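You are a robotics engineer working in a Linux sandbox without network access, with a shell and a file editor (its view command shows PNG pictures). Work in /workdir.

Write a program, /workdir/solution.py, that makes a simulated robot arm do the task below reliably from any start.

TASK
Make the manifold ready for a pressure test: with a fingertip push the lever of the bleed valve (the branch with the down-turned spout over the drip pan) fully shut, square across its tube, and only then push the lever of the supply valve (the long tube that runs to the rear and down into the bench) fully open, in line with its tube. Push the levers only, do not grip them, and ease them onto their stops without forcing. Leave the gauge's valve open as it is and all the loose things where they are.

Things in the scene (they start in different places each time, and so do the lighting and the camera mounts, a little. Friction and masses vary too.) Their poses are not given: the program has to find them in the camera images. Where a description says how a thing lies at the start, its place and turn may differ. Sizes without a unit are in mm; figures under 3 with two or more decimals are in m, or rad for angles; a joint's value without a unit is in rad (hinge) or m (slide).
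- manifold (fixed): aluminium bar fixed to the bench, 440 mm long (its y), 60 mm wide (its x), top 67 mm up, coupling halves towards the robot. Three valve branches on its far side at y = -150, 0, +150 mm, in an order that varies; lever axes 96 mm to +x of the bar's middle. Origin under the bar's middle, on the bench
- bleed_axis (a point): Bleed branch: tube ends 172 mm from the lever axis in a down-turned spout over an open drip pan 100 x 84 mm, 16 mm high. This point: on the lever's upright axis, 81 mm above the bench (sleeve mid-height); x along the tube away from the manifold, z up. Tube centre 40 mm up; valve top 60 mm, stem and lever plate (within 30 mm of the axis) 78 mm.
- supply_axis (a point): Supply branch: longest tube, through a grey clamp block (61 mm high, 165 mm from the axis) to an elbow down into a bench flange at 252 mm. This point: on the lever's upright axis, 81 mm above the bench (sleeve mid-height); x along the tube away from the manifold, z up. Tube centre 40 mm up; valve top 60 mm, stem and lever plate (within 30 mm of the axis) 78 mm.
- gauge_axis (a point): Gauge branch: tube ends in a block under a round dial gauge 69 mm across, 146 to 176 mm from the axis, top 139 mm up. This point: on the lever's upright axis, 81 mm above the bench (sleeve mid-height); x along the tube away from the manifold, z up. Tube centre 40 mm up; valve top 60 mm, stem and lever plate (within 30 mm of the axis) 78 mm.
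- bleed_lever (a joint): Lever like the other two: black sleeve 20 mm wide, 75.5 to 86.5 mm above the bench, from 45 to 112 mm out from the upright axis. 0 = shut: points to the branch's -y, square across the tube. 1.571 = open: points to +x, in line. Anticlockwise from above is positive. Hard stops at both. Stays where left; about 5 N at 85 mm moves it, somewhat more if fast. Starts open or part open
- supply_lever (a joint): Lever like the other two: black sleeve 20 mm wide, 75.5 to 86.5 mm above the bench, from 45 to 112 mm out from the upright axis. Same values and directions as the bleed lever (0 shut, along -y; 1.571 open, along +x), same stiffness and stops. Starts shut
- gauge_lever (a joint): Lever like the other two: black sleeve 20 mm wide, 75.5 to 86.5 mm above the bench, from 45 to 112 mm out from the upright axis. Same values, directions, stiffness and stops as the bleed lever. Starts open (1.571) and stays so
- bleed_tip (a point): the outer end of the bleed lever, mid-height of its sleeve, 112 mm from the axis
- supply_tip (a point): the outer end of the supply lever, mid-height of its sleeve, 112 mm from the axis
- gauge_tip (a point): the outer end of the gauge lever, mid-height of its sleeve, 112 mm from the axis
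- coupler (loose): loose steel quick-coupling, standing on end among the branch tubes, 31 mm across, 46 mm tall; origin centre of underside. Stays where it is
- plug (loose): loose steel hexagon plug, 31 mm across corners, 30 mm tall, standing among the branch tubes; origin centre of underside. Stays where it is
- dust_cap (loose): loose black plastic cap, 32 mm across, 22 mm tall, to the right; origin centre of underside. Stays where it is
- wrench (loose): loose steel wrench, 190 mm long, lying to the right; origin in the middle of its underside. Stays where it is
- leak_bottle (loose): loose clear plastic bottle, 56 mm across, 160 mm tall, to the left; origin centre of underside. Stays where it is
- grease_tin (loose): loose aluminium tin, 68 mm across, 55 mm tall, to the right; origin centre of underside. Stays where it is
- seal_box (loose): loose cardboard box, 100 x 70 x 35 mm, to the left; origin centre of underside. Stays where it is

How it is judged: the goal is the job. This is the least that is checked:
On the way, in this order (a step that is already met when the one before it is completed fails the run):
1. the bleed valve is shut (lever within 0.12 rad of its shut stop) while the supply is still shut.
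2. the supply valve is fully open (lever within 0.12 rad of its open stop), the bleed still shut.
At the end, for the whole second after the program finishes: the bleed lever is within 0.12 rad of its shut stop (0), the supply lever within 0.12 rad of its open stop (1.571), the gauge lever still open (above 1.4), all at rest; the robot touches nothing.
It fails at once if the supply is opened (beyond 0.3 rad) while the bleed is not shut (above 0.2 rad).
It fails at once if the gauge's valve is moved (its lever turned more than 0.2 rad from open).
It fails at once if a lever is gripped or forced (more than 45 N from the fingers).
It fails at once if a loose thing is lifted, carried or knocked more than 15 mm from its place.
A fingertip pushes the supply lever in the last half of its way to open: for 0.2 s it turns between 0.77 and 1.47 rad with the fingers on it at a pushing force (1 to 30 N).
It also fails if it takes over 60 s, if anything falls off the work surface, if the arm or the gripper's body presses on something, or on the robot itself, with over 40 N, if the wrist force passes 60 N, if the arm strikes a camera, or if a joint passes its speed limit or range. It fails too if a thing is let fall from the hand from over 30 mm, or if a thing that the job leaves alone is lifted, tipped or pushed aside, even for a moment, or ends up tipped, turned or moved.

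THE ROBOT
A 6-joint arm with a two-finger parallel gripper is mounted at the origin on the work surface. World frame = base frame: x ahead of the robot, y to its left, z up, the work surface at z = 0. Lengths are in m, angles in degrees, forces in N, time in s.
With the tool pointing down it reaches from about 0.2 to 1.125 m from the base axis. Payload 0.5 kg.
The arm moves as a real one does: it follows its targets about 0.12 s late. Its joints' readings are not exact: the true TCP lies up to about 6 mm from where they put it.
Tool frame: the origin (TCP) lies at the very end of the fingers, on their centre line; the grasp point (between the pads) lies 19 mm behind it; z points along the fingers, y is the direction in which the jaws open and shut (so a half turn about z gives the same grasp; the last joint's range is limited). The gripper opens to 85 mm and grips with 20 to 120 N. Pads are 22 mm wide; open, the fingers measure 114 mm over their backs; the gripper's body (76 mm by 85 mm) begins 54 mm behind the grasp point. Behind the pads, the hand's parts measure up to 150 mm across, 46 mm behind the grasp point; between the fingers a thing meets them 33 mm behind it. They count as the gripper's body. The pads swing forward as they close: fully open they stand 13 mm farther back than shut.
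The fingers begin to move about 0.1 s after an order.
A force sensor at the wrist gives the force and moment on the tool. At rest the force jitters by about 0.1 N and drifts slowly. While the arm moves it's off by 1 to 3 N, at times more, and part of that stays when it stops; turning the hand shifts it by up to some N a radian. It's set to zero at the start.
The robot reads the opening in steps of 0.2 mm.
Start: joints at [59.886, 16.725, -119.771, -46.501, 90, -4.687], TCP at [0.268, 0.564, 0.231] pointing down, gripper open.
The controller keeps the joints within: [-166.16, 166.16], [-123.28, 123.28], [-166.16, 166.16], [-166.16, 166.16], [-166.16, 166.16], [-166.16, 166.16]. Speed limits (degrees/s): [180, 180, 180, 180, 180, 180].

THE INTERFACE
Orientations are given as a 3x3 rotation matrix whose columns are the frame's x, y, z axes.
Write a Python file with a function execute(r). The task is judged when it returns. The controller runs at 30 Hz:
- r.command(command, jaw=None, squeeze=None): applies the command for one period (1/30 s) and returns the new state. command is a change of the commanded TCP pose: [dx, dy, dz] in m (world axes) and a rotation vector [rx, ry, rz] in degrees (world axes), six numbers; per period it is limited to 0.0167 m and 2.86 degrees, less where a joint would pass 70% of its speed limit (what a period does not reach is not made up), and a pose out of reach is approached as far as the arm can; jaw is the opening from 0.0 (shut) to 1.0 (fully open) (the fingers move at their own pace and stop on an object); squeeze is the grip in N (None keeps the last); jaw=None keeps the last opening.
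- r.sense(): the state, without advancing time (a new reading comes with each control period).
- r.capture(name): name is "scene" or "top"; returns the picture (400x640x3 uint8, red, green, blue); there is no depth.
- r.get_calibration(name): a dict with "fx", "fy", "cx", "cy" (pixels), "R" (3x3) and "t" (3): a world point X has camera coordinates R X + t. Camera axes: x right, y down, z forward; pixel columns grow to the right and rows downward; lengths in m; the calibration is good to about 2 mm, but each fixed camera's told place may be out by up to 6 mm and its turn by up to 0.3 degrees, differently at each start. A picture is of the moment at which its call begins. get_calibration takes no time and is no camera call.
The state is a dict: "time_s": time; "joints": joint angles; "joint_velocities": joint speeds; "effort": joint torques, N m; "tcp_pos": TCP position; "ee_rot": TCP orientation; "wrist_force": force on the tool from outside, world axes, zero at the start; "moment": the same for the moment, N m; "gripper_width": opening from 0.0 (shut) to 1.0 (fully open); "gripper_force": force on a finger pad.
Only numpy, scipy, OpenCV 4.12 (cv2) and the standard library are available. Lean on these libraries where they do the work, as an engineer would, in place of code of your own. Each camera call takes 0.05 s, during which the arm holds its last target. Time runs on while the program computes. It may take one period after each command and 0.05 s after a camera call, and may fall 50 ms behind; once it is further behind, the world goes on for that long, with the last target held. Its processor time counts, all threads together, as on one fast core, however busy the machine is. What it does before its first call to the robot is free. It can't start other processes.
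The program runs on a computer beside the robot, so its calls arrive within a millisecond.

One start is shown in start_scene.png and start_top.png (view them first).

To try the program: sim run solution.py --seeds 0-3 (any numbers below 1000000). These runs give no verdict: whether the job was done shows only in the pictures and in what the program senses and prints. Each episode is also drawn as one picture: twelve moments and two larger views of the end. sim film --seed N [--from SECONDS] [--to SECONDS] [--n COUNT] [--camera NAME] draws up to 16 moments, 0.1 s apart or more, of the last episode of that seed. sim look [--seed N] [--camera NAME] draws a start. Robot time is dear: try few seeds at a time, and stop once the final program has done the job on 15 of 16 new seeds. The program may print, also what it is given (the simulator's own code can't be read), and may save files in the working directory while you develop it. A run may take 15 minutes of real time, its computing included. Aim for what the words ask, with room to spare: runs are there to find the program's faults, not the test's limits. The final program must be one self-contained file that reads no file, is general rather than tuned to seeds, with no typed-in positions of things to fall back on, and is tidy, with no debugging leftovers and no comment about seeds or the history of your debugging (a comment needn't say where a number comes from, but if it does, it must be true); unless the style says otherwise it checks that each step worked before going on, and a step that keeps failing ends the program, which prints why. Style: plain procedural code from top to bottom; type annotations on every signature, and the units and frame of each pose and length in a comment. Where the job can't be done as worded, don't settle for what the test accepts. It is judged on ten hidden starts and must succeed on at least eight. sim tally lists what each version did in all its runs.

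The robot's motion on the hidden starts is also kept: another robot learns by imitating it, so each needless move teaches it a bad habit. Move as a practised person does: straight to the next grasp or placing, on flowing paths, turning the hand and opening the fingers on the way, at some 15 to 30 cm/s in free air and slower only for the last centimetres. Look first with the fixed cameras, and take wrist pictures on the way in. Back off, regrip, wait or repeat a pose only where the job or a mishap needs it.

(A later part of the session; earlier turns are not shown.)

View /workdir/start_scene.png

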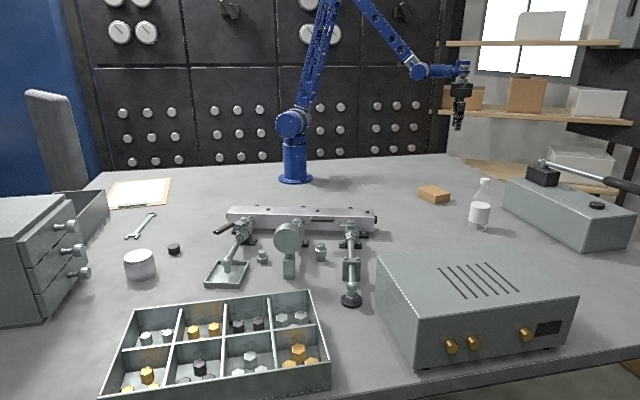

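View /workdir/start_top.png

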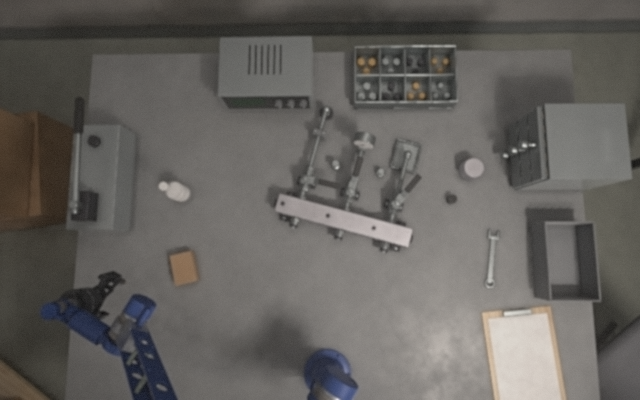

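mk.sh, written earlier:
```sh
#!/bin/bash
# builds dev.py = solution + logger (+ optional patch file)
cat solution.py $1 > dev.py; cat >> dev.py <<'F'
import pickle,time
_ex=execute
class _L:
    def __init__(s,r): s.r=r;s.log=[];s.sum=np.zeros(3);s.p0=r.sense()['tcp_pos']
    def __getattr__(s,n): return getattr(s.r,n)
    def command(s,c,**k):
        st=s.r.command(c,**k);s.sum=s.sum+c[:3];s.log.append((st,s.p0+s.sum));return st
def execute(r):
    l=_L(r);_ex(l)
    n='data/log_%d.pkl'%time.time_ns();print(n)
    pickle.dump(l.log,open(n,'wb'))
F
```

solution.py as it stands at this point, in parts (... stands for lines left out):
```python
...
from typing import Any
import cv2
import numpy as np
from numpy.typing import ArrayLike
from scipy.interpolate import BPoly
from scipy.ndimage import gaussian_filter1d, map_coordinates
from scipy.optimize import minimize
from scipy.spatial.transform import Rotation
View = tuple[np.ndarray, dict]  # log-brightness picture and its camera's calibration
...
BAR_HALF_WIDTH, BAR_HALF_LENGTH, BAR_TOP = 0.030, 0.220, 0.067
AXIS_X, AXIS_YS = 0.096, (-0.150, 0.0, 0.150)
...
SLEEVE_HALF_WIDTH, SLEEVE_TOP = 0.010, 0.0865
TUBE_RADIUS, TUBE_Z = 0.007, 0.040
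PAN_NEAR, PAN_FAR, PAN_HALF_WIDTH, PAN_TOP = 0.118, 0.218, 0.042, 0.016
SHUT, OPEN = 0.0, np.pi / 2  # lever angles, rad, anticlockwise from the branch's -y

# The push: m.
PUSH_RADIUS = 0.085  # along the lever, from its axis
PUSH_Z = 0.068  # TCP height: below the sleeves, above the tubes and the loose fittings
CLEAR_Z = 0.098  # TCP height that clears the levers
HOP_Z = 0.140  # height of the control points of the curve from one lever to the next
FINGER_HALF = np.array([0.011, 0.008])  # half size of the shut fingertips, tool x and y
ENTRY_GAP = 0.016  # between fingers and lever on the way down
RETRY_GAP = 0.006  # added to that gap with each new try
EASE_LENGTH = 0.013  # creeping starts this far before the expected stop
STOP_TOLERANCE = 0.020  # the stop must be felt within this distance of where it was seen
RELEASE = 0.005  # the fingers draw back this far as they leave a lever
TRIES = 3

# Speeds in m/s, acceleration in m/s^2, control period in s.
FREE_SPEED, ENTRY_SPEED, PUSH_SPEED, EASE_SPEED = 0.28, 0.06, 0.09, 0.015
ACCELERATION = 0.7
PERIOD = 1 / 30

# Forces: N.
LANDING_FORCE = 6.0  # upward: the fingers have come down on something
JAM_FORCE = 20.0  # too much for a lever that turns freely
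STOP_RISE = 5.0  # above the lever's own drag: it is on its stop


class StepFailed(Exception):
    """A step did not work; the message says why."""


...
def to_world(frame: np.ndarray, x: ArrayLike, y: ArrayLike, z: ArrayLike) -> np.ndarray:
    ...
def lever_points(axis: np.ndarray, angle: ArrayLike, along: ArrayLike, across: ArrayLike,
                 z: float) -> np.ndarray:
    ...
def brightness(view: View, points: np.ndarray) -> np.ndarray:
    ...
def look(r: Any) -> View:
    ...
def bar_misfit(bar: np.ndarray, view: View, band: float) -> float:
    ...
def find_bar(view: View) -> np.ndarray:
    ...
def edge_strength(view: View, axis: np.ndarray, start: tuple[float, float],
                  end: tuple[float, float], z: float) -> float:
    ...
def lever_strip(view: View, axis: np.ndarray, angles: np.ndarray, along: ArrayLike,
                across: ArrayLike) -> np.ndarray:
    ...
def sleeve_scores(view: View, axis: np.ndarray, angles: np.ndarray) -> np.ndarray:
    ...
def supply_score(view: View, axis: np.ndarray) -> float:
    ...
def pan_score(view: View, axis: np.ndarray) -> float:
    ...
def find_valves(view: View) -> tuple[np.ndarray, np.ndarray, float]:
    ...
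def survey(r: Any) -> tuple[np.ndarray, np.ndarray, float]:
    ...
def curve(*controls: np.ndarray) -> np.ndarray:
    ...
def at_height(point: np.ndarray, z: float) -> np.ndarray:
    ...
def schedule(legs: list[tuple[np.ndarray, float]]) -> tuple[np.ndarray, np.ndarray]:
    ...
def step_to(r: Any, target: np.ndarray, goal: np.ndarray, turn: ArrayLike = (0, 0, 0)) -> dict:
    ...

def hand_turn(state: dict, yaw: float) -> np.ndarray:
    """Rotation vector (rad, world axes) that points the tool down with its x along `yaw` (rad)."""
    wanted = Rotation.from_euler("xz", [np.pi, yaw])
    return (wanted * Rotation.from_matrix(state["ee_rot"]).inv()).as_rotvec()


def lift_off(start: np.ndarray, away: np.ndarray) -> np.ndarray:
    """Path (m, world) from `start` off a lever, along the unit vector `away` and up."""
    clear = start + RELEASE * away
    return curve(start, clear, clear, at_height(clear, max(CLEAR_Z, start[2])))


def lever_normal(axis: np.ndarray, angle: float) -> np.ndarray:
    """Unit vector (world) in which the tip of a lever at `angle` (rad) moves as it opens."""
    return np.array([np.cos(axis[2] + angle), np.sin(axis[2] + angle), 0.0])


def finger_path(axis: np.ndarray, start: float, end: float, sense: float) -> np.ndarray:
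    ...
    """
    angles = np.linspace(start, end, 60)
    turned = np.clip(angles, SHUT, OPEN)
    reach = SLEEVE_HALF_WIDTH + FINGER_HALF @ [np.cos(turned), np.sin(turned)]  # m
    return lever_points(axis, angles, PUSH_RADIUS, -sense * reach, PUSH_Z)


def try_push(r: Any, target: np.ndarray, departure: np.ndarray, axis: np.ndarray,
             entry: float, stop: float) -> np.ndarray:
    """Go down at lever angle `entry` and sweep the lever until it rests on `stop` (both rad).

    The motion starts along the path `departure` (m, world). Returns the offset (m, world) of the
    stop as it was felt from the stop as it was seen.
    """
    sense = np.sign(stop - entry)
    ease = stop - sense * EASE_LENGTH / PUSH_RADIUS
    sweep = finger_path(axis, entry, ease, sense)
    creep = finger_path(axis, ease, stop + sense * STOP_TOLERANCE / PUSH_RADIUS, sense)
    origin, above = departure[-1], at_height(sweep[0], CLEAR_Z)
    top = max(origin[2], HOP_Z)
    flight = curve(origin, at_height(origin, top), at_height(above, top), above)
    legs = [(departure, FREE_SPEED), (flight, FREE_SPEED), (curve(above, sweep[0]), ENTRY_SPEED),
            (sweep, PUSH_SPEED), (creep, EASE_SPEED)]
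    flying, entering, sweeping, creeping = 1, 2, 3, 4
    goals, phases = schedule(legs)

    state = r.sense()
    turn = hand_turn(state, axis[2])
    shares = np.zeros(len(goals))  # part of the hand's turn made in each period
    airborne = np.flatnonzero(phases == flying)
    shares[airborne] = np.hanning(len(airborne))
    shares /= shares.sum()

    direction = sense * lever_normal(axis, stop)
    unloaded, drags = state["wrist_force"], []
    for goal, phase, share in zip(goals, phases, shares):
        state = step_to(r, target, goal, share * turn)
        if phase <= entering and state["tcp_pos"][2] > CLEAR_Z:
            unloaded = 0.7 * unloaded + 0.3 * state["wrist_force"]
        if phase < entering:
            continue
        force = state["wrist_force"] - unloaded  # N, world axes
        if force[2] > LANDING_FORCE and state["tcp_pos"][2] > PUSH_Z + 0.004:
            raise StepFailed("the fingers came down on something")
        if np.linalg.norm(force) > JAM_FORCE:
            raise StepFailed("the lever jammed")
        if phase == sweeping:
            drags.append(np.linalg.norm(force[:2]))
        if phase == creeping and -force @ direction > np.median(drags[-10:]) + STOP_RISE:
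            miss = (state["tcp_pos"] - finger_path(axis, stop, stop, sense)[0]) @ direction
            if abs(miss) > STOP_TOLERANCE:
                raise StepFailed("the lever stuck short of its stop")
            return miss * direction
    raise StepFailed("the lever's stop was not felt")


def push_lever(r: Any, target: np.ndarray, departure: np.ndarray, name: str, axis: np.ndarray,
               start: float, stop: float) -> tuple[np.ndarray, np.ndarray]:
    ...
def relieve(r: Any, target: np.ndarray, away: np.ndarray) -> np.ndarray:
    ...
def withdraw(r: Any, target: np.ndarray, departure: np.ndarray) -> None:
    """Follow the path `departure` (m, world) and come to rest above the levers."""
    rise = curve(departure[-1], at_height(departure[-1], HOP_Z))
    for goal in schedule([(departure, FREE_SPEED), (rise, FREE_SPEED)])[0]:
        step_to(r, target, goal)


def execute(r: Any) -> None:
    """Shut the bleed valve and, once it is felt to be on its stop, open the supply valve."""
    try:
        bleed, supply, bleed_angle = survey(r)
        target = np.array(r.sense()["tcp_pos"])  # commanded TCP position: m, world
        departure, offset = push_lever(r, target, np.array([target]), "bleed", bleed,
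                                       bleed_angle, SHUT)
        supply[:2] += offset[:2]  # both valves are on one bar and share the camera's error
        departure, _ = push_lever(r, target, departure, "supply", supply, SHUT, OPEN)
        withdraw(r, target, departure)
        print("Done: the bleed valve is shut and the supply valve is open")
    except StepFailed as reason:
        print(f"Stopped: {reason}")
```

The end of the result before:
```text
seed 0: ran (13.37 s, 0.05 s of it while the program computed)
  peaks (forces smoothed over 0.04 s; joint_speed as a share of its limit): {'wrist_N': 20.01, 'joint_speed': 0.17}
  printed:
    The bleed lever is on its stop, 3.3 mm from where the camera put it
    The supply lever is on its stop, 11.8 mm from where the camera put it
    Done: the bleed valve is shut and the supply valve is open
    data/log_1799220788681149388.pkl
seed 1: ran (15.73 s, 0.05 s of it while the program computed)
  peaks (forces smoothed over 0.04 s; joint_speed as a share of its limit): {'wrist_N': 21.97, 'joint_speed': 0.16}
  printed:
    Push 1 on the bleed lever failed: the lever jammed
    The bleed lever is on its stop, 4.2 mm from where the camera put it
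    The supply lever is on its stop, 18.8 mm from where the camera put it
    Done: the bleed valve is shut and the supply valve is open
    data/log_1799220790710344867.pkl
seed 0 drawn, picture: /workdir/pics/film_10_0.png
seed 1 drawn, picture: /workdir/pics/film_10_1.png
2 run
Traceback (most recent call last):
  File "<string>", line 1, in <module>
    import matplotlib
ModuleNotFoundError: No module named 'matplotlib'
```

```bash
cd /workdir; cat > lg.py <<'E'
import pickle,sys,numpy as np
np.set_printoptions(precision=1,suppress=True,linewidth=200,floatmode='fixed')
L=pickle.load(open(sys.argv[1],'rb'));n=int(sys.argv[2]);pp=L[0][0]['tcp_pos']
for i,(s,t) in enumerate(L):
    v=np.linalg.norm(s['tcp_pos']-pp)*30000;pp=s['tcp_pos']
    if i%n==0 and s['tcp_pos'][2]<float(sys.argv[3]):print('%.2f'%s['time_s'],s['tcp_pos']*1e3,(t-s['tcp_pos'])*1e3,'v%.0f'%v,s['wrist_force'],'%.2f'%s['gripper_width'])
E
python3 lg.py data/log_1799220788681149388.pkl 2 .13; echo; python3 lg.py data/log_1799220790710344867.pkl 2 .1
```

View /workdir/pics/film_10_1.png

```text
3.33 [665.7 -82.8 124.6] [  7.2  -7.9 -20.5] v191 [ 1.5 -2.2 -0.8] 0.00
3.40 [668.5 -87.5 115.4] [  4.9  -3.9 -17.1] v152 [ 0.3 -2.0  0.4] 0.00
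3.47 [670.4 -89.7 107.3] [  3.1  -1.8 -13.5] v120 [ 0.7 -1.2 -0.3] 0.00
3.53 [671.5 -90.4 100.9] [  2.0  -1.1 -11.0] v93 [ 1.4 -0.9 -1.2] 0.00
3.60 [672.3 -90.6  95.7] [ 1.2 -1.0 -9.8] v76 [ 0.2 -0.8 -0.9] 0.00
3.67 [672.9 -90.7  91.1] [ 0.6 -0.8 -9.2] v68 [ 0.4 -1.1 -0.3] 0.00
3.73 [673.4 -90.8  86.7] [ 0.1 -0.7 -8.9] v65 [ 0.6 -1.0  0.1] 0.00
3.80 [673.9 -90.9  82.5] [-0.4 -0.7 -8.7] v63 [ 1.0 -1.2  0.4] 0.00
3.87 [674.3 -91.0  78.5] [-0.9 -1.1 -8.1] v61 [ 1.1 -0.8 -0.2] 0.00
3.93 [674.6 -91.1  74.7] [-1.8 -3.8 -6.3] v56 [ 0.3 -0.3 -0.7] 0.00
4.00 [674.7 -92.3  71.7] [-2.9 -7.7 -3.7] v47 [ 0.1  0.1 -0.4] 0.00
4.07 [674.4 -95.8  70.3] [ -4.1 -10.0  -2.3] v63 [ 0.8 -0.7  0.6] 0.00
4.13 [ 673.9 -101.0   70.3] [ -5.7 -10.3  -2.3] v84 [ 0.8 -2.3 -0.3] 0.00
4.20 [ 672.8 -107.0   70.3] [-6.9 -9.9 -2.2] v93 [ 1.6 -1.5  0.8] 0.00
4.27 [ 670.0 -112.8   69.3] [-6.9 -9.4 -1.2] v99 [ 1.1 -1.6  0.4] 0.00
4.33 [ 667.8 -117.0   68.6] [ -7.8 -10.3  -0.6] v73 [1.5 5.4 5.6] -0.00
4.40 [ 665.2 -121.7   67.8] [ -8.6 -10.5   0.2] v83 [2.1 5.4 6.3] -0.00
4.47 [ 662.1 -126.5   66.8] [ -9.3 -10.3   1.2] v88 [3.3 5.6 5.5] -0.00
4.53 [ 658.5 -131.1   66.3] [ -9.9 -10.0   1.7] v89 [3.6 5.8 5.5] -0.00
4.60 [ 654.5 -135.5   66.0] [-10.3  -9.6   2.0] v90 [3.7 5.6 5.6] -0.00
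4.67 [ 650.1 -139.7   65.8] [-10.6  -9.2   2.2] v90 [3.4 4.3 4.7] -0.00
4.73 [ 645.5 -143.5   65.6] [-11.0  -8.8   2.4] v89 [3.9 5.1 5.6] -0.00
4.80 [ 640.7 -147.0   65.5] [-11.3  -8.3   2.5] v90 [3.4 5.2 4.0] -0.00
4.87 [ 635.6 -150.2   65.4] [-11.6  -7.7   2.6] v90 [4.4 5.1 4.2] -0.00
4.93 [ 630.3 -153.0   65.2] [-11.9  -7.1   2.8] v90 [5.0 6.3 3.9] -0.00
5.00 [ 624.9 -155.6   65.1] [-12.1  -6.5   2.9] v90 [5.2 4.9 3.2] -0.00
5.07 [ 619.4 -157.6   65.1] [-12.4  -5.8   2.9] v87 [5.7 4.8 1.3] -0.00
5.13 [ 613.8 -159.2   65.1] [-12.4  -5.3   2.9] v86 [4.7 5.8 1.3] -0.00
5.20 [ 608.3 -160.5   65.1] [-11.1  -4.5   2.9] v85 [6.2 4.7 1.1] -0.00
5.27 [ 603.4 -161.4   65.0] [-8.5 -3.8  3.0] v72 [6.5 4.0 1.3] -0.00
5.33 [ 599.7 -162.1   65.0] [-6.1 -3.2  3.1] v50 [5.9 4.2 0.7] -0.00
5.40 [ 597.4 -162.5   64.9] [-4.8 -2.9  3.1] v31 [5.4 4.4 0.3] -0.00
5.47 [ 595.9 -162.8   64.9] [-4.3 -2.6  3.1] v20 [5.4 3.2 0.8] -0.00
5.53 [ 594.8 -162.9   64.8] [-4.2 -2.5  3.2] v16 [6.1 3.7 0.8] -0.00
5.60 [ 593.8 -163.0   64.8] [-4.2 -2.4  3.2] v15 [5.7 3.2 0.7] -0.00
5.67 [ 592.8 -163.1   64.8] [-4.2 -2.4  3.2] v15 [6.3 3.8 0.8] -0.00
5.73 [ 591.8 -163.1   64.8] [-4.2 -2.3  3.2] v15 [6.3 2.9 0.9] -0.00
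5.80 [ 590.8 -163.1   64.8] [-4.2 -2.3  3.2] v15 [6.3 3.5 0.4] -0.00
5.87 [ 589.8 -163.1   64.8] [-4.2 -2.2  3.2] v15 [6.3 3.3 0.4] -0.00
5.93 [ 588.8 -163.1   64.8] [-4.2 -2.2  3.2] v15 [6.6 3.6 0.5] -0.00
6.00 [ 587.8 -163.1   64.8] [-4.2 -2.2  3.2] v15 [6.7 3.7 0.5] -0.00
6.07 [ 586.9 -163.1   64.8] [-4.2 -2.1  3.2] v15 [6.3 3.5 0.3] -0.00
6.13 [ 585.9 -163.1   64.8] [-4.3 -2.1  3.2] v15 [ 6.1  3.3 -0.1] -0.00
6.20 [ 584.9 -163.0   64.8] [-4.3 -2.0  3.2] v15 [6.2 2.8 0.1] -0.00
6.27 [ 583.9 -163.0   64.8] [-4.3 -2.0  3.2] v15 [ 6.1  2.9 -0.2] -0.00
6.33 [ 582.9 -162.9   64.8] [-4.3 -1.9  3.2] v15 [ 6.2  2.7 -0.0] -0.00
6.40 [ 581.9 -162.9   64.8] [-4.3 -1.8  3.2] v15 [ 6.4  2.5 -0.6] -0.00
6.47 [ 580.9 -162.9   64.9] [-4.3 -1.7  3.2] v15 [ 6.2  2.3 -0.4] -0.00
6.53 [ 579.9 -162.8   64.9] [-4.3 -1.6  3.1] v15 [ 6.1  2.0 -0.4] -0.00
6.60 [ 579.0 -162.7   64.9] [-4.3 -1.6  3.1] v15 [ 6.5  2.1 -0.6] -0.00
6.67 [ 578.0 -162.7   64.9] [-4.3 -1.5  3.1] v14 [ 7.3  2.2 -0.8] -0.00
6.73 [ 577.8 -162.6   65.0] [-5.1 -1.4  3.0] v2 [12.6  2.1 -6.6] 0.00
6.80 [ 577.7 -162.6   65.1] [-6.0 -1.2  2.9] v1 [15.3  1.7 -8.9] 0.00
6.87 [ 577.7 -162.6   65.2] [ 0.0  0.0 -0.0] v1 [ 17.8   1.5 -11.2] 0.00
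6.93 [ 577.7 -162.6   65.2] [ 0.1 -0.0 -0.0] v0 [ 16.7   1.9 -11.5] 0.00
7.00 [ 577.7 -162.8   65.3] [ 0.9 -0.1  0.2] v6 [ 9.7  1.4 -5.8] 0.00
7.07 [ 577.7 -163.0   65.3] [ 2.7 -0.6  2.1] v5 [ 4.9  0.8 -1.4] 0.00
7.13 [ 577.6 -163.5   65.1] [ 4.3 -0.5  7.8] v10 [2.2 0.0 1.5] 0.00
7.20 [ 577.4 -163.7   65.7] [ 5.0 -0.4 16.5] v21 [ 3.9 -1.4 -4.7] 0.00
7.27 [ 577.5 -164.0   71.2] [ 4.9  0.8 23.1] v103 [ 0.1 -0.3 -1.5] 0.00
7.33 [ 578.0 -164.2   81.3] [ 4.0  6.6 25.9] v166 [ 1.3 -1.8 -0.7] 0.00
7.40 [ 578.4 -162.2   93.8] [ 2.8 17.5 23.8] v196 [ 0.4 -1.6  1.2] 0.00
7.47 [ 579.2 -155.0  106.2] [ 1.0 27.3 17.6] v226 [-0.5 -0.9  0.0] 0.00
7.53 [ 581.6 -142.9  117.3] [-2.5 33.4 10.1] v254 [ 1.3 -1.0  0.7] 0.00
7.60 [ 582.2 -126.8  124.2] [-4.2 35.8  4.7] v267 [ 0.8 -0.9 -0.2] 0.00
7.67 [ 581.3 -108.7  127.6] [-4.5 36.4  1.3] v278 [-0.6 -0.9 -0.7] 0.00
7.73 [580.1 -90.1 128.8] [-4.4 36.2 -1.3] v282 [0.0 0.2 0.8] 0.00
7.80 [578.3 -71.2 127.9] [-3.8 35.0 -3.5] v285 [1.0 0.1 0.4] 0.00
7.87 [577.0 -53.0 126.2] [-3.4 32.0 -6.6] v270 [ 0.9 -0.5  0.8] 0.00
7.93 [576.7 -36.3 125.5] [ -3.8  26.9 -11.8] v242 [0.2 1.8 1.9] 0.00
8.00 [576.6 -22.4 122.7] [ -4.2  20.1 -15.7] v204 [-0.3 -0.7  0.5] 0.00
8.07 [576.1 -12.0 117.3] [ -3.9  12.8 -16.5] v168 [0.2 0.9 0.3] 0.00
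8.13 [575.2  -5.1 110.4] [ -3.0   6.8 -14.4] v140 [ 0.1 -0.6 -0.0] 0.00
8.20 [574.2  -1.5 103.6] [ -2.0   3.2 -11.7] v110 [-0.2 -0.1  0.1] 0.00
8.27 [573.5   0.1  97.8] [-1.3  1.6 -9.9] v86 [ 1.0 -0.7 -0.3] 0.00
8.33 [573.2   0.9  92.9] [-1.0  0.8 -8.9] v72 [ 0.8 -2.0  0.5] 0.00
8.40 [573.1   1.3  88.4] [-0.9  0.4 -8.4] v67 [ 0.7 -1.2  0.7] 0.00
8.47 [573.0   1.6  84.1] [-0.8  0.2 -8.1] v64 [ 0.1 -1.1  0.0] 0.00
8.53 [572.9   1.8  79.9] [-0.6 -0.2 -7.8] v62 [ 0.6 -0.4 -0.3] 0.00
8.60 [572.8   1.9  75.8] [ 0.5 -1.2 -6.7] v60 [ 0.8 -1.3 -0.4] 0.00
8.67 [572.9   1.9  72.1] [ 3.6 -3.9 -4.0] v54 [ 0.9 -1.5 -0.5] 0.00
8.73 [572.3   2.0  68.8] [ 8.8 -7.4 -0.8] v50 [ 0.6 -0.4 -0.0] 0.00
8.80 [574.7   0.6  67.5] [11.3 -9.4  0.5] v64 [ 0.4 -0.3 -0.9] 0.00
8.87 [580.4  -2.4  67.9] [10.8 -9.5  0.1] v100 [-0.1 -0.7 -0.9] 0.00
8.93 [586.5  -6.0  68.4] [10.0 -8.6 -0.4] v108 [-0.8 -0.8  0.4] 0.00
9.00 [591.3  -8.6  68.4] [10.7 -8.4 -0.4] v74 [-4.9  3.5  5.6] 0.00
9.07 [596.2 -10.6  68.4] [11.4 -8.3 -0.4] v81 [-5.9  5.1  4.3] 0.00
9.13 [601.6 -12.3  68.3] [11.9 -8.1 -0.3] v85 [-5.1  6.0  4.7] 0.00
9.20 [606.9 -14.0  68.1] [12.4 -7.6 -0.1] v84 [-5.7  4.8  3.2] 0.00
9.27 [612.3 -15.4  67.8] [12.9 -6.9  0.2] v84 [-5.6  4.9  3.3] 0.00
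9.33 [617.9 -16.4  67.6] [13.4 -6.1  0.4] v85 [-6.1  4.5  2.5] 0.00
9.40 [623.5 -17.1  67.3] [13.8 -5.3  0.7] v84 [-8.0  4.3  3.6] 0.00
9.47 [628.9 -17.7  66.9] [14.3 -4.1  1.1] v82 [-8.0  3.6  3.0] 0.00
9.53 [634.3 -18.3  66.5] [14.8 -2.5  1.5] v83 [-7.9  3.6  1.6] 0.00
9.60 [639.9 -19.0  66.2] [15.1 -0.5  1.8] v84 [-7.1  2.2  2.6] 0.00
9.67 [645.5 -19.6  65.9] [15.1  1.9  2.1] v85 [-7.9  1.3  1.7] 0.00
9.73 [651.2 -19.2  65.8] [15.0  3.7  2.2] v85 [-8.2  1.2  0.7] -0.00
9.80 [656.8 -18.0  65.7] [14.8  5.2  2.3] v86 [-8.3  0.8  1.0] -0.00
9.87 [662.3 -16.4  65.6] [14.5  6.4  2.4] v87 [-8.5 -0.1  0.4] -0.00
9.93 [667.7 -14.2  65.6] [14.2  7.6  2.5] v87 [-8.7 -0.1 -0.0] -0.00
10.00 [672.9 -11.6  65.5] [13.7  8.7  2.5] v87 [-8.0 -0.3 -0.2] -0.00
10.07 [677.9  -8.6  65.5] [13.2  9.6  2.5] v87 [-7.6 -1.1 -0.5] -0.00
10.13 [682.6  -5.4  65.5] [12.2 10.2  2.5] v87 [-7.0 -1.9 -1.1] -0.00
10.20 [687.0  -1.9  65.6] [10.5  9.7  2.4] v82 [-7.3 -2.1 -0.6] -0.00
10.27 [690.7   1.2  65.7] [8.2 8.1 2.3] v67 [-7.0 -3.0 -0.8] -0.00
10.33 [693.2   3.5  65.8] [6.4 6.8 2.2] v46 [-5.4 -3.2 -1.0] -0.00
10.40 [694.8   4.9  65.9] [5.4 6.1 2.1] v28 [-5.7 -2.8 -0.6] -0.00
10.47 [695.8   5.9  66.0] [5.0 6.0 2.0] v19 [-5.0 -2.9 -0.8] -0.00
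10.53 [696.5   6.6  66.0] [4.9 6.0 2.0] v15 [-5.1 -3.3 -0.6] -0.00
10.60 [697.2   7.3  66.1] [4.8 6.1 2.0] v14 [-5.0 -3.5 -0.6] -0.00
10.67 [697.8   8.1  66.1] [4.8 6.2 1.9] v14 [-4.9 -3.7 -0.2] -0.00
10.73 [698.4   8.8  66.1] [4.7 6.3 1.9] v14 [-5.0 -3.8 -0.5] -0.00
10.80 [699.0   9.6  66.1] [4.7 6.4 1.9] v14 [-5.7 -4.0 -0.4] -0.00
10.87 [699.6  10.3  66.1] [4.7 6.5 1.9] v14 [-5.8 -3.9 -0.3] -0.00
10.93 [700.1  11.0  66.2] [4.7 6.6 1.9] v13 [-6.1 -4.2  0.1] -0.00
11.00 [700.1  11.1  66.1] [5.2 7.4 1.9] v1 [-9.2 -6.3  2.8] -0.00
11.07 [700.1  11.1  66.1] [5.6 8.2 1.9] v1 [-10.9  -7.6   4.1] -0.00
11.13 [700.2  11.2  66.0] [6.1 9.0 2.0] v1 [-13.0  -9.1   5.7] -0.00
11.20 [700.2  11.2  66.0] [-0.0  0.4  0.0] v1 [-14.6  -9.7   6.8] -0.00
11.27 [700.3  10.9  66.0] [-0.2  0.6  0.0] v9 [-7.5 -5.1  1.9] -0.00
11.33 [701.3  10.6  66.6] [-1.4  0.1 -0.3] v23 [-2.5 -3.0 -1.7] -0.00
11.40 [701.9  10.4  67.0] [-2.6 -1.5  1.3] v6 [-1.3 -2.5 -1.5] -0.00
11.47 [701.9  10.3  67.1] [-3.1 -2.8  6.8] v1 [ 0.6 -1.2 -0.6] -0.00
11.53 [701.5   9.8  68.2] [-2.8 -2.8 14.8] v35 [ 0.8 -1.2 -1.0] 0.00
11.60 [699.9   9.2  73.4] [-1.3 -2.3 21.8] v99 [ 0.2 -1.0 -1.2] 0.00
11.67 [698.7   8.8  83.3] [-0.1 -1.9 25.4] v163 [ 0.6 -1.8  0.1] 0.00
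11.73 [697.2   8.7  95.3] [ 1.4 -1.8 25.4] v184 [ 2.0 -2.1  0.4] 0.00
11.80 [695.8   8.8 107.4] [ 2.8 -1.9 22.5] v182 [-0.1 -1.0  0.4] 0.00
11.87 [696.0   8.8 118.7] [ 2.6 -1.9 17.2] v163 [-0.6 -1.4  0.4] 0.00
11.93 [696.6   8.8 127.9] [ 2.0 -1.9 11.1] v130 [ 2.0 -1.9  0.5] 0.00

2.40 [604.1 306.7  95.8] [ 0.9 -0.1 -9.4] v74 [-0.2 -0.5  0.7] 0.00
2.47 [604.7 307.0  91.4] [ 0.4 -0.4 -9.0] v65 [-0.4 -0.4 -0.0] 0.00
2.53 [605.2 307.1  87.2] [-0.2 -0.5 -8.8] v63 [-0.8  0.6  0.3] 0.00
2.60 [605.7 307.3  83.2] [-0.7 -0.7 -8.8] v61 [-0.8  0.4  0.3] 0.00
2.67 [606.2 307.5  79.2] [-1.1 -1.3 -8.4] v60 [-0.4  0.1  0.9] 0.00
2.73 [606.6 307.6  75.4] [-1.1 -3.9 -6.8] v55 [-0.7 -0.3  0.3] 0.00
2.80 [607.3 307.0  72.6] [-1.3 -8.2 -4.6] v42 [-0.9  0.3  0.3] 0.00
2.87 [608.8 304.3  71.5] [ -2.4 -11.4  -3.5] v55 [-0.2  1.1 -0.2] 0.00
2.93 [609.1 299.2  70.5] [ -2.8 -12.3  -2.5] v85 [-0.7  0.4  0.8] 0.00
3.00 [608.3 292.9  68.7] [ -2.5 -11.9  -0.7] v104 [-1.2 -0.2 -0.2] 0.00
3.07 [607.1 286.2  66.6] [ -2.2 -11.2   1.4] v107 [-1.0 -0.1 -0.3] 0.00
3.13 [606.0 280.4  65.1] [ -2.4 -11.3   2.9] v75 [-0.5  6.3  3.7] -0.00
3.20 [604.8 275.8  65.4] [ -3.0 -12.4   2.6] v79 [ 0.8  7.2 -0.8] -0.00
3.27 [603.2 270.5  65.4] [ -3.4 -12.6   2.6] v85 [ 0.3  7.5 -1.1] -0.00
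3.33 [601.1 265.1  65.4] [ -3.9 -12.7   2.6] v87 [-1.0  7.6 -0.8] -0.00
3.40 [598.7 259.9  65.4] [ -4.4 -12.7   2.6] v86 [-0.5  7.5  0.2] -0.00
3.47 [595.9 254.8  65.4] [ -4.8 -12.7   2.6] v87 [-1.2  8.7  0.5] -0.00
3.53 [592.7 250.0  65.5] [ -5.3 -12.6   2.5] v87 [-2.8  9.4 -0.3] -0.00
3.60 [589.5 245.1  65.6] [ -6.0 -12.3   2.5] v87 [-0.2  9.0 -1.7] -0.00
3.67 [586.1 240.5  65.7] [ -6.9 -11.9   2.3] v85 [ 0.3  9.7 -2.1] -0.00
3.73 [582.5 236.1  65.8] [ -7.6 -11.3   2.2] v86 [ 1.9  9.6 -2.0] -0.00
3.80 [578.6 232.0  66.0] [ -7.5 -10.1   2.0] v84 [ 2.9  8.6 -1.6] -0.00
3.87 [574.9 228.4  66.1] [-6.1 -8.1  1.9] v75 [ 2.2  8.0 -2.1] -0.00
3.93 [571.9 225.6  66.3] [-4.3 -6.2  1.8] v55 [ 1.8  7.3 -2.3] -0.00
4.00 [569.9 223.9  66.3] [-3.3 -5.0  1.7] v34 [ 2.4  6.8 -1.4] -0.00
4.07 [568.8 222.8  66.4] [-2.9 -4.4  1.6] v22 [ 2.9  6.8 -1.0] -0.00
4.13 [567.9 222.0  66.4] [-2.9 -4.2  1.6] v16 [ 3.0  6.4 -1.1] -0.00
4.20 [567.1 221.4  66.5] [-3.0 -4.1  1.6] v15 [ 2.9  6.1 -1.0] -0.00
4.27 [566.3 220.9  66.5] [-3.0 -4.0  1.5] v15 [ 3.3  6.0 -1.0] -0.00
4.33 [565.5 220.3  66.5] [-3.1 -4.0  1.5] v14 [ 3.0  6.1 -0.8] -0.00
4.40 [564.7 219.8  66.5] [-3.1 -3.9  1.5] v15 [ 2.9  6.2 -0.7] -0.00
4.47 [563.8 219.3  66.5] [-3.2 -3.9  1.5] v15 [ 3.3  6.1 -1.2] -0.00
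4.53 [563.0 218.8  66.6] [-3.3 -3.9  1.4] v14 [ 3.5  6.0 -1.0] -0.00
4.60 [562.2 218.3  66.6] [-3.3 -3.8  1.4] v15 [ 3.7  5.8 -0.9] -0.00
4.67 [561.3 217.8  66.6] [-3.4 -3.8  1.4] v15 [ 3.6  5.6 -1.3] -0.00
4.73 [560.5 217.4  66.6] [-3.4 -3.7  1.4] v14 [ 3.8  5.9 -0.9] -0.00
4.80 [559.7 216.9  66.7] [-3.6 -3.7  1.3] v13 [ 4.1  6.0 -1.2] 0.00
4.87 [559.3 216.7  66.8] [-4.1 -3.9  1.2] v3 [ 8.7  8.5 -6.7] 0.00
4.93 [559.3 216.7  66.9] [-5.0 -4.3  1.1] v1 [10.7  9.8 -9.0] 0.00
5.00 [559.3 216.7  67.0] [-5.9 -4.7  1.0] v1 [ 13.2  10.9 -11.4] 0.00
5.07 [559.3 216.7  67.0] [0.0 0.0 0.0] v0 [ 14.0  11.5 -12.7] 0.00
5.13 [559.4 216.4  67.1] [-0.1  0.2  0.3] v6 [ 5.5  5.6 -2.0] 0.00
5.20 [559.4 216.4  67.0] [-0.2  0.3  2.3] v2 [3.4 5.2 0.8] 0.00
5.27 [559.4 216.4  67.1] [-0.1  0.3  7.0] v4 [ 6.3  5.8 -3.8] 0.00
5.33 [559.4 215.9  68.3] [-0.1  0.8 13.5] v30 [ 11.3   5.1 -12.7] 0.00
5.40 [559.5 215.1  72.6] [-0.1  2.1 20.0] v78 [ 13.4   2.5 -15.7] 0.00
5.47 [559.4 214.9  80.3] [ 0.8  5.9 24.9] v127 [ 11.1   1.9 -12.3] 0.00
5.53 [557.6 215.0  90.3] [ 4.9 16.1 26.2] v158 [-0.6 -1.4  0.1] 0.00
6.27 [586.9 342.8  98.0] [ 0.4  2.9 -7.8] v89 [-0.5  0.3  0.5] 0.00
6.33 [586.9 344.1  93.3] [ 0.4  1.7 -7.1] v68 [-0.9  0.0 -0.7] 0.00
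6.40 [587.2 344.9  89.4] [ 0.0  0.9 -7.2] v58 [-0.5  0.7  0.5] 0.00
6.47 [587.7 345.5  85.8] [-0.4  0.2 -7.6] v55 [-0.5 -0.1 -0.3] 0.00
6.53 [588.1 346.0  82.2] [-0.8 -0.3 -8.0] v55 [-0.4  0.1  0.1] 0.00
6.60 [588.5 346.5  78.5] [-0.9 -1.1 -7.9] v56 [-0.6  0.1 -0.3] 0.00
6.67 [588.9 346.7  74.9] [ 0.2 -3.3 -6.4] v54 [-0.8 -0.5  0.4] 0.00
6.73 [589.0 346.7  71.9] [ 2.8 -7.6 -3.9] v42 [-0.7 -0.8  0.3] 0.00
6.80 [589.8 345.4  70.1] [  5.0 -11.4  -2.1] v41 [-1.3  1.0 -1.1] 0.00
6.87 [592.0 341.7  69.5] [  5.5 -13.0  -1.5] v75 [-0.1  0.9 -0.2] 0.00
6.93 [595.2 336.5  69.6] [  4.8 -13.3  -1.6] v95 [-1.8  0.3  0.1] 0.00
7.00 [598.6 330.7  69.7] [  3.4 -13.1  -1.7] v102 [-0.9 -0.1 -0.1] 0.00
7.07 [602.0 324.7  69.8] [  1.8 -12.8  -1.8] v103 [ 0.2 -0.3  0.2] 0.00
7.13 [604.1 318.2  69.1] [  1.0 -12.2  -1.1] v103 [-0.9  1.1  0.9] 0.00
7.20 [605.2 311.5  68.0] [  0.7 -11.5   0.0] v102 [-1.1  0.5 -0.5] 0.00
7.27 [605.8 305.0  66.7] [  0.5 -10.9   1.3] v100 [-0.4 -0.9 -0.2] 0.00
7.33 [606.0 298.5  65.3] [  0.4 -10.4   2.7] v99 [-0.9 -0.3  0.5] 0.00
7.40 [605.9 292.2  64.5] [  0.1 -10.1   3.5] v94 [-0.7 -0.6 -0.2] 0.00
7.47 [605.7 286.2  64.9] [ -0.6 -10.0   3.1] v90 [ 0.1 -0.5  0.8] 0.00
7.53 [605.4 280.3  65.8] [ -1.5 -10.0   2.2] v89 [-0.6 -0.3 -0.2] 0.00
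7.60 [604.7 274.5  66.9] [-2.5 -9.9  1.1] v90 [-0.5  0.0 -0.3] 0.00
7.67 [603.5 268.7  67.7] [-3.3 -9.8  0.3] v88 [-0.6 -1.4 -0.1] 0.00
7.73 [601.8 263.1  68.3] [-4.1 -9.7 -0.3] v89 [-0.8 -0.6  1.1] 0.00
7.80 [599.7 257.6  68.8] [-4.7 -9.4 -0.8] v89 [-1.1 -0.3  1.2] 0.00
7.87 [597.1 252.3  69.1] [-5.4 -9.2 -1.0] v89 [-1.0  0.2 -0.2] 0.00
7.93 [594.1 247.1  69.2] [-6.0 -8.8 -1.2] v89 [-0.5 -0.6  0.6] 0.00
8.00 [590.8 242.1  69.3] [-6.5 -8.4 -1.3] v90 [-0.8  0.4  0.5] 0.00
8.07 [587.2 237.4  69.3] [-7.1 -8.0 -1.3] v90 [-1.4  1.3 -0.2] 0.00
8.13 [583.2 233.0  69.3] [-7.4 -7.4 -1.3] v90 [-0.1  0.1  0.0] 0.00
8.20 [578.9 228.9  69.3] [-7.1 -6.4 -1.3] v88 [-0.3  1.0 -0.6] 0.00
8.27 [574.8 225.3  69.2] [-5.6 -4.8 -1.2] v80 [-1.0 -0.1 -0.0] 0.00
8.33 [571.3 222.6  69.2] [-3.5 -3.1 -1.2] v59 [-1.0 -0.4  0.1] 0.00
8.40 [569.1 221.0  69.2] [-2.3 -2.0 -1.2] v35 [-0.3 -0.2  0.3] 0.00
8.47 [567.9 220.2  69.3] [-1.9 -1.7 -1.3] v19 [-0.4 -0.0 -0.3] 0.00
8.53 [567.1 219.6  69.3] [-1.9 -1.7 -1.3] v14 [-0.6  0.1 -0.0] 0.00
8.60 [566.3 219.1  69.3] [-2.0 -1.7 -1.3] v14 [-0.7  0.5 -0.3] 0.00
8.67 [565.4 218.6  69.3] [-2.0 -1.7 -1.3] v15 [-0.7  0.2 -0.1] 0.00
8.73 [564.5 218.1  69.2] [-2.0 -1.7 -1.2] v16 [-0.2 -0.1 -0.2] 0.00
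8.80 [563.6 217.6  69.2] [-1.9 -1.6 -1.2] v16 [-0.4 -0.1 -0.1] 0.00
8.87 [562.7 217.1  69.2] [-1.9 -1.6 -1.2] v15 [-0.6 -0.2  0.1] 0.00
8.93 [561.8 216.6  69.2] [-1.9 -1.6 -1.2] v15 [-0.8  0.1 -0.3] 0.00
9.00 [560.9 216.1  69.2] [-1.9 -1.5 -1.2] v15 [-0.5 -0.1 -0.2] 0.00
9.07 [560.0 215.7  69.2] [-1.9 -1.5 -1.2] v15 [-0.4  0.1 -0.1] 0.00
9.13 [559.6 215.4  69.4] [-2.4 -1.7 -1.4] v6 [ 3.3  2.0 -3.9] 0.00
9.20 [559.6 215.3  69.6] [-3.3 -2.0 -1.6] v2 [ 6.4  3.7 -6.7] 0.00
9.27 [559.6 215.3  69.6] [ 0.0  0.0 -0.0] v0 [ 7.7  4.4 -8.8] 0.00
9.33 [559.6 215.3  69.7] [ 0.4  0.1 -0.0] v1 [ 7.6  4.1 -8.8] 0.00
9.40 [559.6 215.3  69.6] [1.9 0.4 0.8] v1 [ 7.2  4.0 -7.9] 0.00
9.47 [559.6 215.3  69.7] [3.7 0.8 4.3] v3 [ 4.4  2.4 -5.2] 0.00
9.53 [559.6 215.1  71.1] [ 4.6  1.1 10.4] v29 [ 1.5  0.5 -3.1] 0.00
9.60 [559.8 215.2  75.6] [ 4.6  0.3 16.4] v83 [-1.0  0.6 -0.5] 0.00
9.67 [560.8 215.2  84.3] [ 3.6 -4.8 19.3] v145 [ 0.1 -0.1 -0.7] 0.00
9.73 [561.9 212.9  95.4] [  2.3 -15.0  17.3] v179 [0.3 0.8 0.2] 0.00
11.13 [561.6 -85.7  95.4] [ -1.4  -0.6 -10.6] v86 [-0.6  0.1 -0.2] 0.00
11.20 [561.2 -85.5  90.2] [-1.0 -0.8 -9.4] v76 [-0.7  0.2  0.5] 0.00
11.27 [561.0 -85.4  85.4] [-0.8 -0.9 -8.7] v70 [-0.1 -0.1  0.1] 0.00
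11.33 [560.9 -85.4  81.0] [-0.6 -0.9 -8.1] v66 [-0.6  1.0  0.2] 0.00
11.40 [560.8 -85.3  76.7] [ 0.5 -1.2 -7.1] v63 [-0.1 -0.2 -0.8] 0.00
11.47 [560.9 -85.4  72.8] [ 3.9 -1.8 -4.6] v57 [ 0.2 -0.3 -0.4] 0.00
11.53 [560.3 -85.2  69.1] [ 9.9 -2.8 -1.0] v56 [-1.4 -0.6 -0.6] 0.00
11.60 [563.4 -86.0  67.6] [12.7 -2.5  0.4] v70 [-2.2  0.3 -0.4] 0.00
11.67 [569.7 -87.5  67.8] [12.4 -1.2  0.2] v101 [-1.5 -0.9 -0.4] 0.00
11.73 [575.2 -88.5  67.7] [12.9 -0.1  0.3] v65 [-8.2  2.7  4.7] 0.00
11.80 [579.7 -88.8  67.2] [14.4  0.8  0.8] v72 [-8.8  3.9  4.0] 0.00
11.87 [584.9 -88.6  66.9] [15.1  1.7  1.1] v79 [-10.0   3.3   4.0] 0.00
11.93 [590.4 -88.1  66.6] [15.5  2.6  1.4] v83 [-9.1  2.4  3.4] 0.00
12.00 [595.9 -87.1  66.3] [15.6  3.5  1.7] v85 [-8.9  1.3  1.7] 0.00
12.07 [601.5 -85.8  66.1] [15.6  4.4  1.9] v86 [-9.5  1.9  1.2] 0.00
12.13 [607.0 -84.1  65.9] [15.5  5.4  2.1] v87 [-9.8  1.0  0.9] 0.00
12.20 [612.2 -82.0  65.7] [15.4  6.3  2.3] v84 [-10.7   0.5   2.2] 0.00
12.27 [617.3 -79.7  65.5] [15.2  7.3  2.5] v84 [-10.5  -0.1   0.7] 0.00
12.33 [622.4 -77.0  65.4] [14.9  8.4  2.6] v86 [-9.7 -2.2  0.6] 0.00
12.40 [627.3 -74.1  65.4] [14.4  9.5  2.6] v87 [-9.8 -2.7  1.1] 0.00
12.47 [632.1 -70.7  65.4] [13.7 10.5  2.6] v88 [-10.0  -2.5   0.7] -0.00
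12.53 [636.7 -67.1  65.5] [13.0 11.4  2.5] v88 [-9.4 -3.7  0.5] -0.00
12.60 [641.0 -63.1  65.6] [12.1 12.3  2.4] v88 [-8.7 -3.4  0.2] -0.00
12.67 [645.0 -58.8  65.7] [11.2 13.2  2.3] v88 [-7.7 -4.6  0.7] -0.00
12.73 [648.8 -54.3  65.9] [10.3 13.9  2.1] v88 [-7.8 -5.5  0.5] -0.00
12.80 [652.2 -49.4  66.1] [ 9.3 14.6  1.9] v89 [-6.9 -5.5 -0.3] -0.00
12.87 [655.2 -44.4  66.3] [ 8.2 15.1  1.7] v89 [-5.9 -5.7 -0.8] -0.00
12.93 [657.8 -39.1  66.5] [ 7.1 15.3  1.5] v88 [-5.1 -5.5  0.3] -0.00
13.00 [660.1 -33.9  66.7] [ 5.9 14.1  1.3] v85 [-5.6 -6.6  0.3] -0.00
13.07 [661.8 -29.1  66.9] [ 4.6 11.8  1.1] v72 [-4.9 -5.4 -0.4] -0.00
13.13 [663.0 -25.6  67.1] [3.6 9.5 1.0] v51 [-4.1 -4.7  0.0] -0.00
13.20 [663.7 -23.3  67.2] [3.1 8.3 0.8] v32 [-4.2 -5.3 -0.3] -0.00
13.27 [663.9 -22.4  67.2] [3.0 8.4 0.8] v1 [-5.1 -8.1  0.2] -0.00
13.33 [663.9 -22.4  67.2] [3.1 9.4 0.8] v1 [-5.7 -9.9  0.7] -0.00
13.40 [663.9 -22.4  67.2] [ 3.2 10.3  0.8] v1 [ -6.3 -11.5   1.1] -0.00
13.47 [663.9 -22.3  67.2] [ 3.3 11.3  0.8] v1 [ -6.7 -12.9   1.5] -0.00
13.53 [663.9 -22.3  67.3] [ 3.4 12.3  0.8] v1 [ -7.2 -14.2   1.7] -0.00
13.60 [663.9 -22.3  67.3] [0.0 3.3 0.0] v1 [ -7.2 -13.9   1.8] -0.00
13.67 [663.9 -22.5  67.2] [0.0 3.0 0.1] v1 [-5.2 -6.7  0.8] -0.00
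13.73 [664.0 -22.5  67.2] [0.2 1.6 0.9] v0 [-4.4 -5.5 -0.2] -0.00
13.80 [664.1 -22.5  67.3] [ 0.5 -0.2  4.5] v2 [-3.0 -4.3 -1.0] -0.00
13.87 [664.1 -22.5  67.3] [ 0.6 -1.2 11.9] v0 [-0.5 -2.3 -1.6] -0.00
13.93 [662.8 -22.6  69.2] [ 2.0 -1.3 20.8] v52 [ 0.7 -2.3 -3.2] -0.00
14.00 [661.9 -22.0  76.6] [ 2.9 -1.9 26.5] v136 [-0.8  0.0 -1.2] -0.00
14.07 [662.7 -22.0  88.8] [ 2.1 -1.9 27.1] v194 [-0.6 -0.6  0.1] 0.00
```

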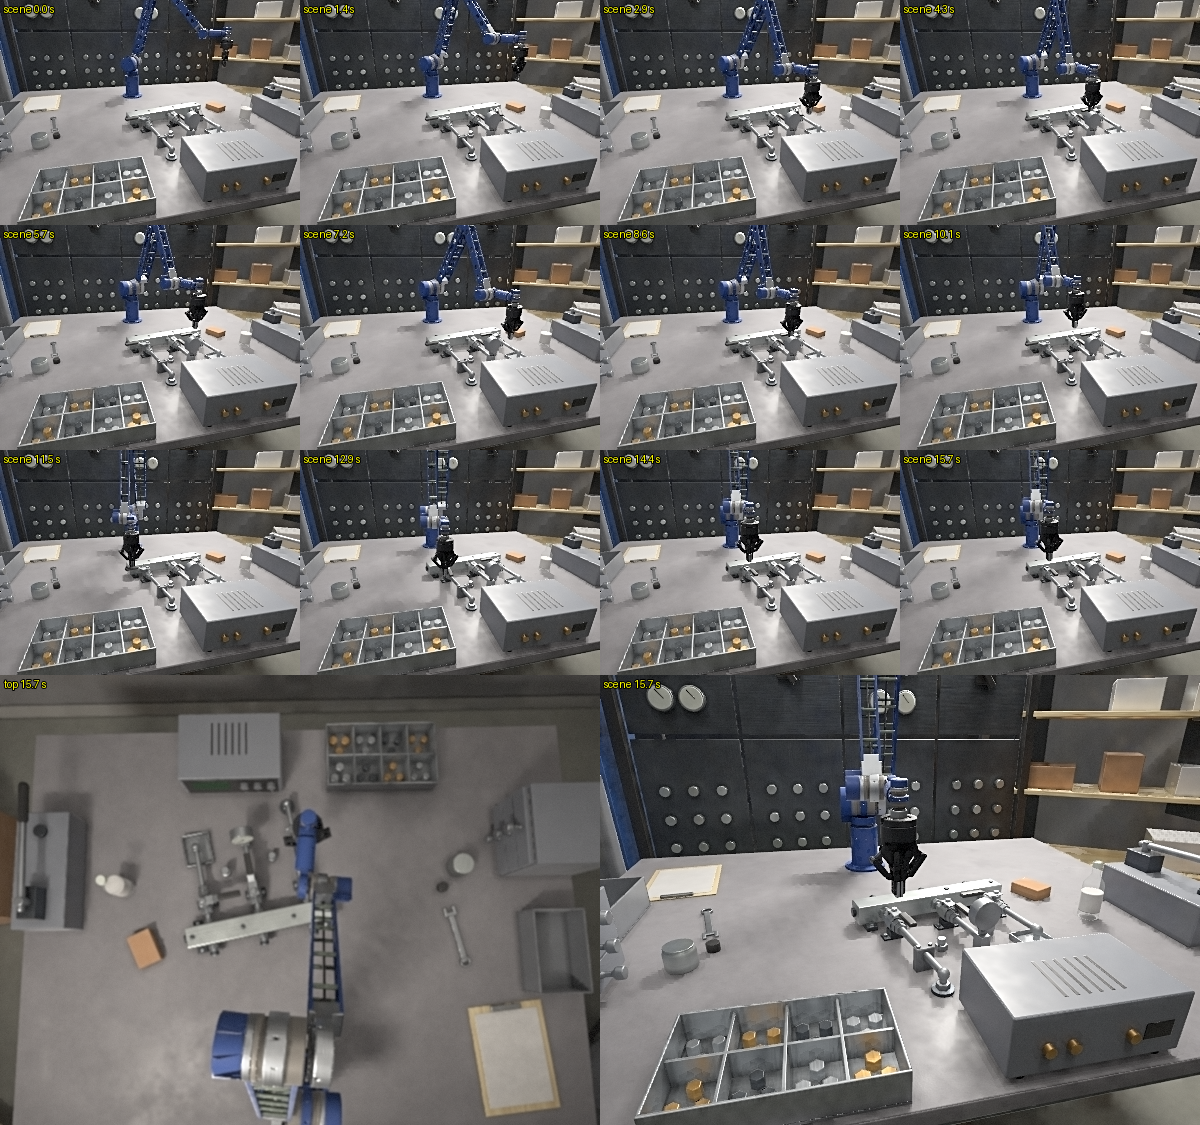

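```bash
cd /workdir; cat > ed.py <<'E'
s=open('solution.py').read()
def rep(a,b):
    global s
    assert s.count(a)==1,a
    s=s.replace(a,b)
rep("[0.011, 0.008]","[0.011, 0.0135]")
rep("ENTRY_GAP = 0.016","ENTRY_GAP = 0.018")
rep("STOP_TOLERANCE = 0.020","STOP_TOLERANCE = 0.024")
rep("RELEASE = 0.005","RELEASE = 0.008")
rep("HOP_Z = 0.140","LANDING_Z = 0.078  # TCP height above which an upward force means the fingers are on top of a lever\nHOP_Z = 0.140")
rep("0.28, 0.06, 0.09, 0.015\n","0.28, 0.055, 0.09, 0.015\nSTALL_SPEED = 0.006\n")
rep("STOP_RISE = 5.0  # above the lever's own drag: it is on its stop","LEVER_DRAG = 5.0  # the least that is reckoned with for turning a lever\nSTOP_RISE = 3.5  # above the lever's drag, with the fingers stalled: it will go no farther")
a=s.index("def lift_off");b=s.index("def lever_normal")
s=s[:a]+'''def relieve(r: Any, target: np.ndarray) -> np.ndarray:
    """Take the load off the fingers; returns a path (m, world) back from the contact and up."""
    lead = target - r.sense()["tcp_pos"]  # m, world
    step_to(r, target, target - np.clip(lead, -0.009, 0.009))
    clear = target - RELEASE * lead / max(np.linalg.norm(lead), 1e-6)
    return curve(target, clear, clear, at_height(clear, max(CLEAR_Z, clear[2])))


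def withdraw(r: Any, target: np.ndarray, departure: np.ndarray) -> None:
    """Follow the path `departure` (m, world) and come to rest above the levers."""
    rise = curve(departure[-1], at_height(departure[-1], HOP_Z))
    for goal in schedule([(departure, FREE_SPEED), (rise, FREE_SPEED)])[0]:
        step_to(r, target, goal)


# ---------------------------------------------------------------- pushing

'''+s[b:]
a=s.index("def try_push");b=s.index("def execute")
s=s[:a]+'''def plan_push(departure: np.ndarray, axis: np.ndarray, entry: float,
              stop: float) -> tuple[np.ndarray, np.ndarray]:
    """TCP targets (m, world) for each period of a push, and the phase of each.

    The fingers leave by `departure` (m, world), fly over, go down at lever angle `entry` (rad),
    sweep round the axis and creep up to and beyond the angle `stop` (rad).
    """
    sense = np.sign(stop - entry)
    ease = stop - sense * EASE_LENGTH / PUSH_RADIUS
    beyond = stop + sense * (STOP_TOLERANCE + RELEASE) / PUSH_RADIUS
    sweep, creep = finger_path(axis, entry, ease, sense), finger_path(axis, ease, beyond, sense)
    origin, above = departure[-1], at_height(sweep[0], CLEAR_Z)
    top = max(origin[2], HOP_Z)
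    flight = curve(origin, at_height(origin, top), at_height(above, top), above)
    return schedule([(departure, FREE_SPEED), (flight, FREE_SPEED),
                     (curve(above, sweep[0]), ENTRY_SPEED), (sweep, PUSH_SPEED),
                     (creep, EASE_SPEED)])


def push_until_stalled(r: Any, target: np.ndarray, goals: np.ndarray, phases: np.ndarray,
                       yaw: float) -> np.ndarray:
    """Follow a planned push, turning the hand to `yaw` (rad) in flight, until the lever holds.

    Returns the TCP position (m, world) at which it does.
    """
    state = r.sense()
    shares = np.zeros(len(goals))  # part of the hand's turn made in each period
    shares[phases == FLYING] = np.hanning(np.count_nonzero(phases == FLYING))
    turns = np.outer(shares / shares.sum(), hand_turn(state, yaw))  # rad, world axes
    unloaded = state["wrist_force"]  # N, world axes: the sensor's reading in free air
    loads, positions = [], []  # horizontal force (N) and TCP (m, world) in each period
    for goal, phase, turn in zip(goals, phases, turns):
        state = step_to(r, target, goal, turn)
        position = state["tcp_pos"]
        if phase <= ENTERING and position[2] > CLEAR_Z:
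            unloaded = 0.7 * unloaded + 0.3 * state["wrist_force"]
        force = state["wrist_force"] - unloaded
        loads.append(np.linalg.norm(force[:2]))
        positions.append(position)
        if phase >= SWEEPING:
            drag = max(LEVER_DRAG, np.median(loads[-15:]))
            speed = np.linalg.norm(position - positions[-3]) / (2 * PERIOD)
            if loads[-1] > drag + STOP_RISE and speed < STALL_SPEED:
                return position
        if phase >= ENTERING and force[2] > LANDING_FORCE and position[2] > LANDING_Z:
            raise StepFailed("the fingers came down on something")
        if phase >= FLYING and max(loads[-1], abs(force[2])) > JAM_FORCE:
            raise StepFailed("the fingers met too much resistance")
    raise StepFailed("the lever's stop was not felt")


def push_lever(r: Any, target: np.ndarray, departure: np.ndarray, name: str, axis: np.ndarray,
               start: float, stop: float) -> tuple[np.ndarray, np.ndarray]:
    """Push a lever from `start` onto `stop` (rad), trying again from farther behind if need be.

    The motion begins along `departure` (m, world). Returns the path (m, world) by which to leave
    the lever, and the offset (m, world) of the stop as it was felt from the stop as it was seen.
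    """
    sense = 1.0 if stop == OPEN else -1.0
    normal = lever_normal(axis, stop)
    expected = finger_path(axis, stop, stop, sense)[0]
    for attempt in range(TRIES):
        entry = start - sense * (ENTRY_GAP + attempt * RETRY_GAP) / PUSH_RADIUS
        goals, phases = plan_push(departure, axis, entry, stop)
        try:
            miss = (push_until_stalled(r, target, goals, phases, axis[2]) - expected) @ normal
            if abs(miss) > STOP_TOLERANCE:
                raise StepFailed(f"the fingers were held {1000 * abs(miss):.0f} mm from the stop")
        except StepFailed as mishap:
            print(f"Push {attempt + 1} on the {name} lever failed: {mishap}")
            departure = relieve(r, target)
            start = OPEN - stop  # the far end of its travel
        else:
            print(f"The {name} lever is on its stop, {1000 * sense * miss:+.1f} mm from where "
                  "it was expected")
            return relieve(r, target), miss * normal
    withdraw(r, target, departure)
    raise StepFailed(f"the {name} lever did not reach its stop in {TRIES} tries")


'''+s[b:]
rep("TRIES = 3\n","TRIES = 3\nLEAVING, FLYING, ENTERING, SWEEPING, CREEPING = range(5)  # the phases of a push\n")
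open('solution.py','w').write(s)
E
python3 ed.py
cat > truth.py <<'E'
_ex0=execute
def execute(r):
    _ex0(r)
    t=r.sense()['tcp_pos'].copy()
    g,_=schedule([(curve(t,at_height(t,.3),np.array([.27,.5,.3])),.4)])
    for p in g: step_to(r,t,p)
    for _ in range(6): r.command(np.zeros(6))
    import pickle,time
    pickle.dump((r.capture('top'),r.get_calibration('top')),open('data/end_%d.pkl'%time.time_ns(),'wb'))
E
./mk.sh truth.py; rm data/log*; sim run dev.py --seeds 1-4
cat > tp.py <<'E'
import solution as S, t, numpy as np, cv2, per
class R:
    def __init__(s,im,c):s.im,s.c=im,c
    def capture(s,n):return s.im
    def get_calibration(s,n):return s.c
D=[]
for i,(im,c) in enumerate(t.cases()):
    b,s,a=S.find_valves(S.look(R(im,c)))
    g=per.grey(im);D.append((per.panscore(g,c,b),a-per.lever(g,c,b)[0],per.sleeve(g,c,s,0)[0]))
print(np.percentile(D,[0,50,100],axis=0))
E
python3 tp.py
```

```text
seed 1: ran (14.72 s, 0.05 s of it while the program computed)
  peaks (forces smoothed over 0.04 s; joint_speed as a share of its limit): {'wrist_N': 16.3, 'joint_speed': 0.25}
  printed:
    The bleed lever is on its stop, -4.3 mm from where it was expected
    The supply lever is on its stop, -13.5 mm from where it was expected
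    Done: the bleed valve is shut and the supply valve is open
    data/log_1799220869209452757.pkl
seed 2: ran (17.0 s)
  peaks (forces smoothed over 0.04 s; joint_speed as a share of its limit): {'wrist_N': 13.57, 'joint_speed': 0.28}
  printed:
    The bleed lever is on its stop, +6.2 mm from where it was expected
    The supply lever is on its stop, -5.8 mm from where it was expected
    Done: the bleed valve is shut and the supply valve is open
    data/log_1799220871607354066.pkl
seed 3: ran (16.97 s)
  peaks (forces smoothed over 0.04 s; joint_speed as a share of its limit): {'wrist_N': 11.3, 'joint_speed': 0.26}
  printed:
    The bleed lever is on its stop, +2.1 mm from where it was expected
    The supply lever is on its stop, -0.0 mm from where it was expected
    Done: the bleed valve is shut and the supply valve is open
    data/log_1799220873268982416.pkl
seed 4: ran (16.47 s)
  peaks (forces smoothed over 0.04 s; joint_speed as a share of its limit): {'wrist_N': 13.62, 'joint_speed': 0.28}
  printed:
    The bleed lever is on its stop, -5.1 mm from where it was expected
    The supply lever is on its stop, -0.8 mm from where it was expected
    Done: the bleed valve is shut and the supply valve is open
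    data/log_1799220872983215347.pkl
seed 1 drawn, picture: /workdir/pics/film_14_1.png
seed 2 drawn, picture: /workdir/pics/film_14_2.png
seed 3 drawn, picture: /workdir/pics/film_14_3.png
seed 4 drawn, picture: /workdir/pics/film_14_4.png
4 run
[[0.0497783  0.01079633 0.17474556]
 [0.10848914 0.05079633 0.40765262]
 [0.29458857 0.13102933 0.56445074]]
```

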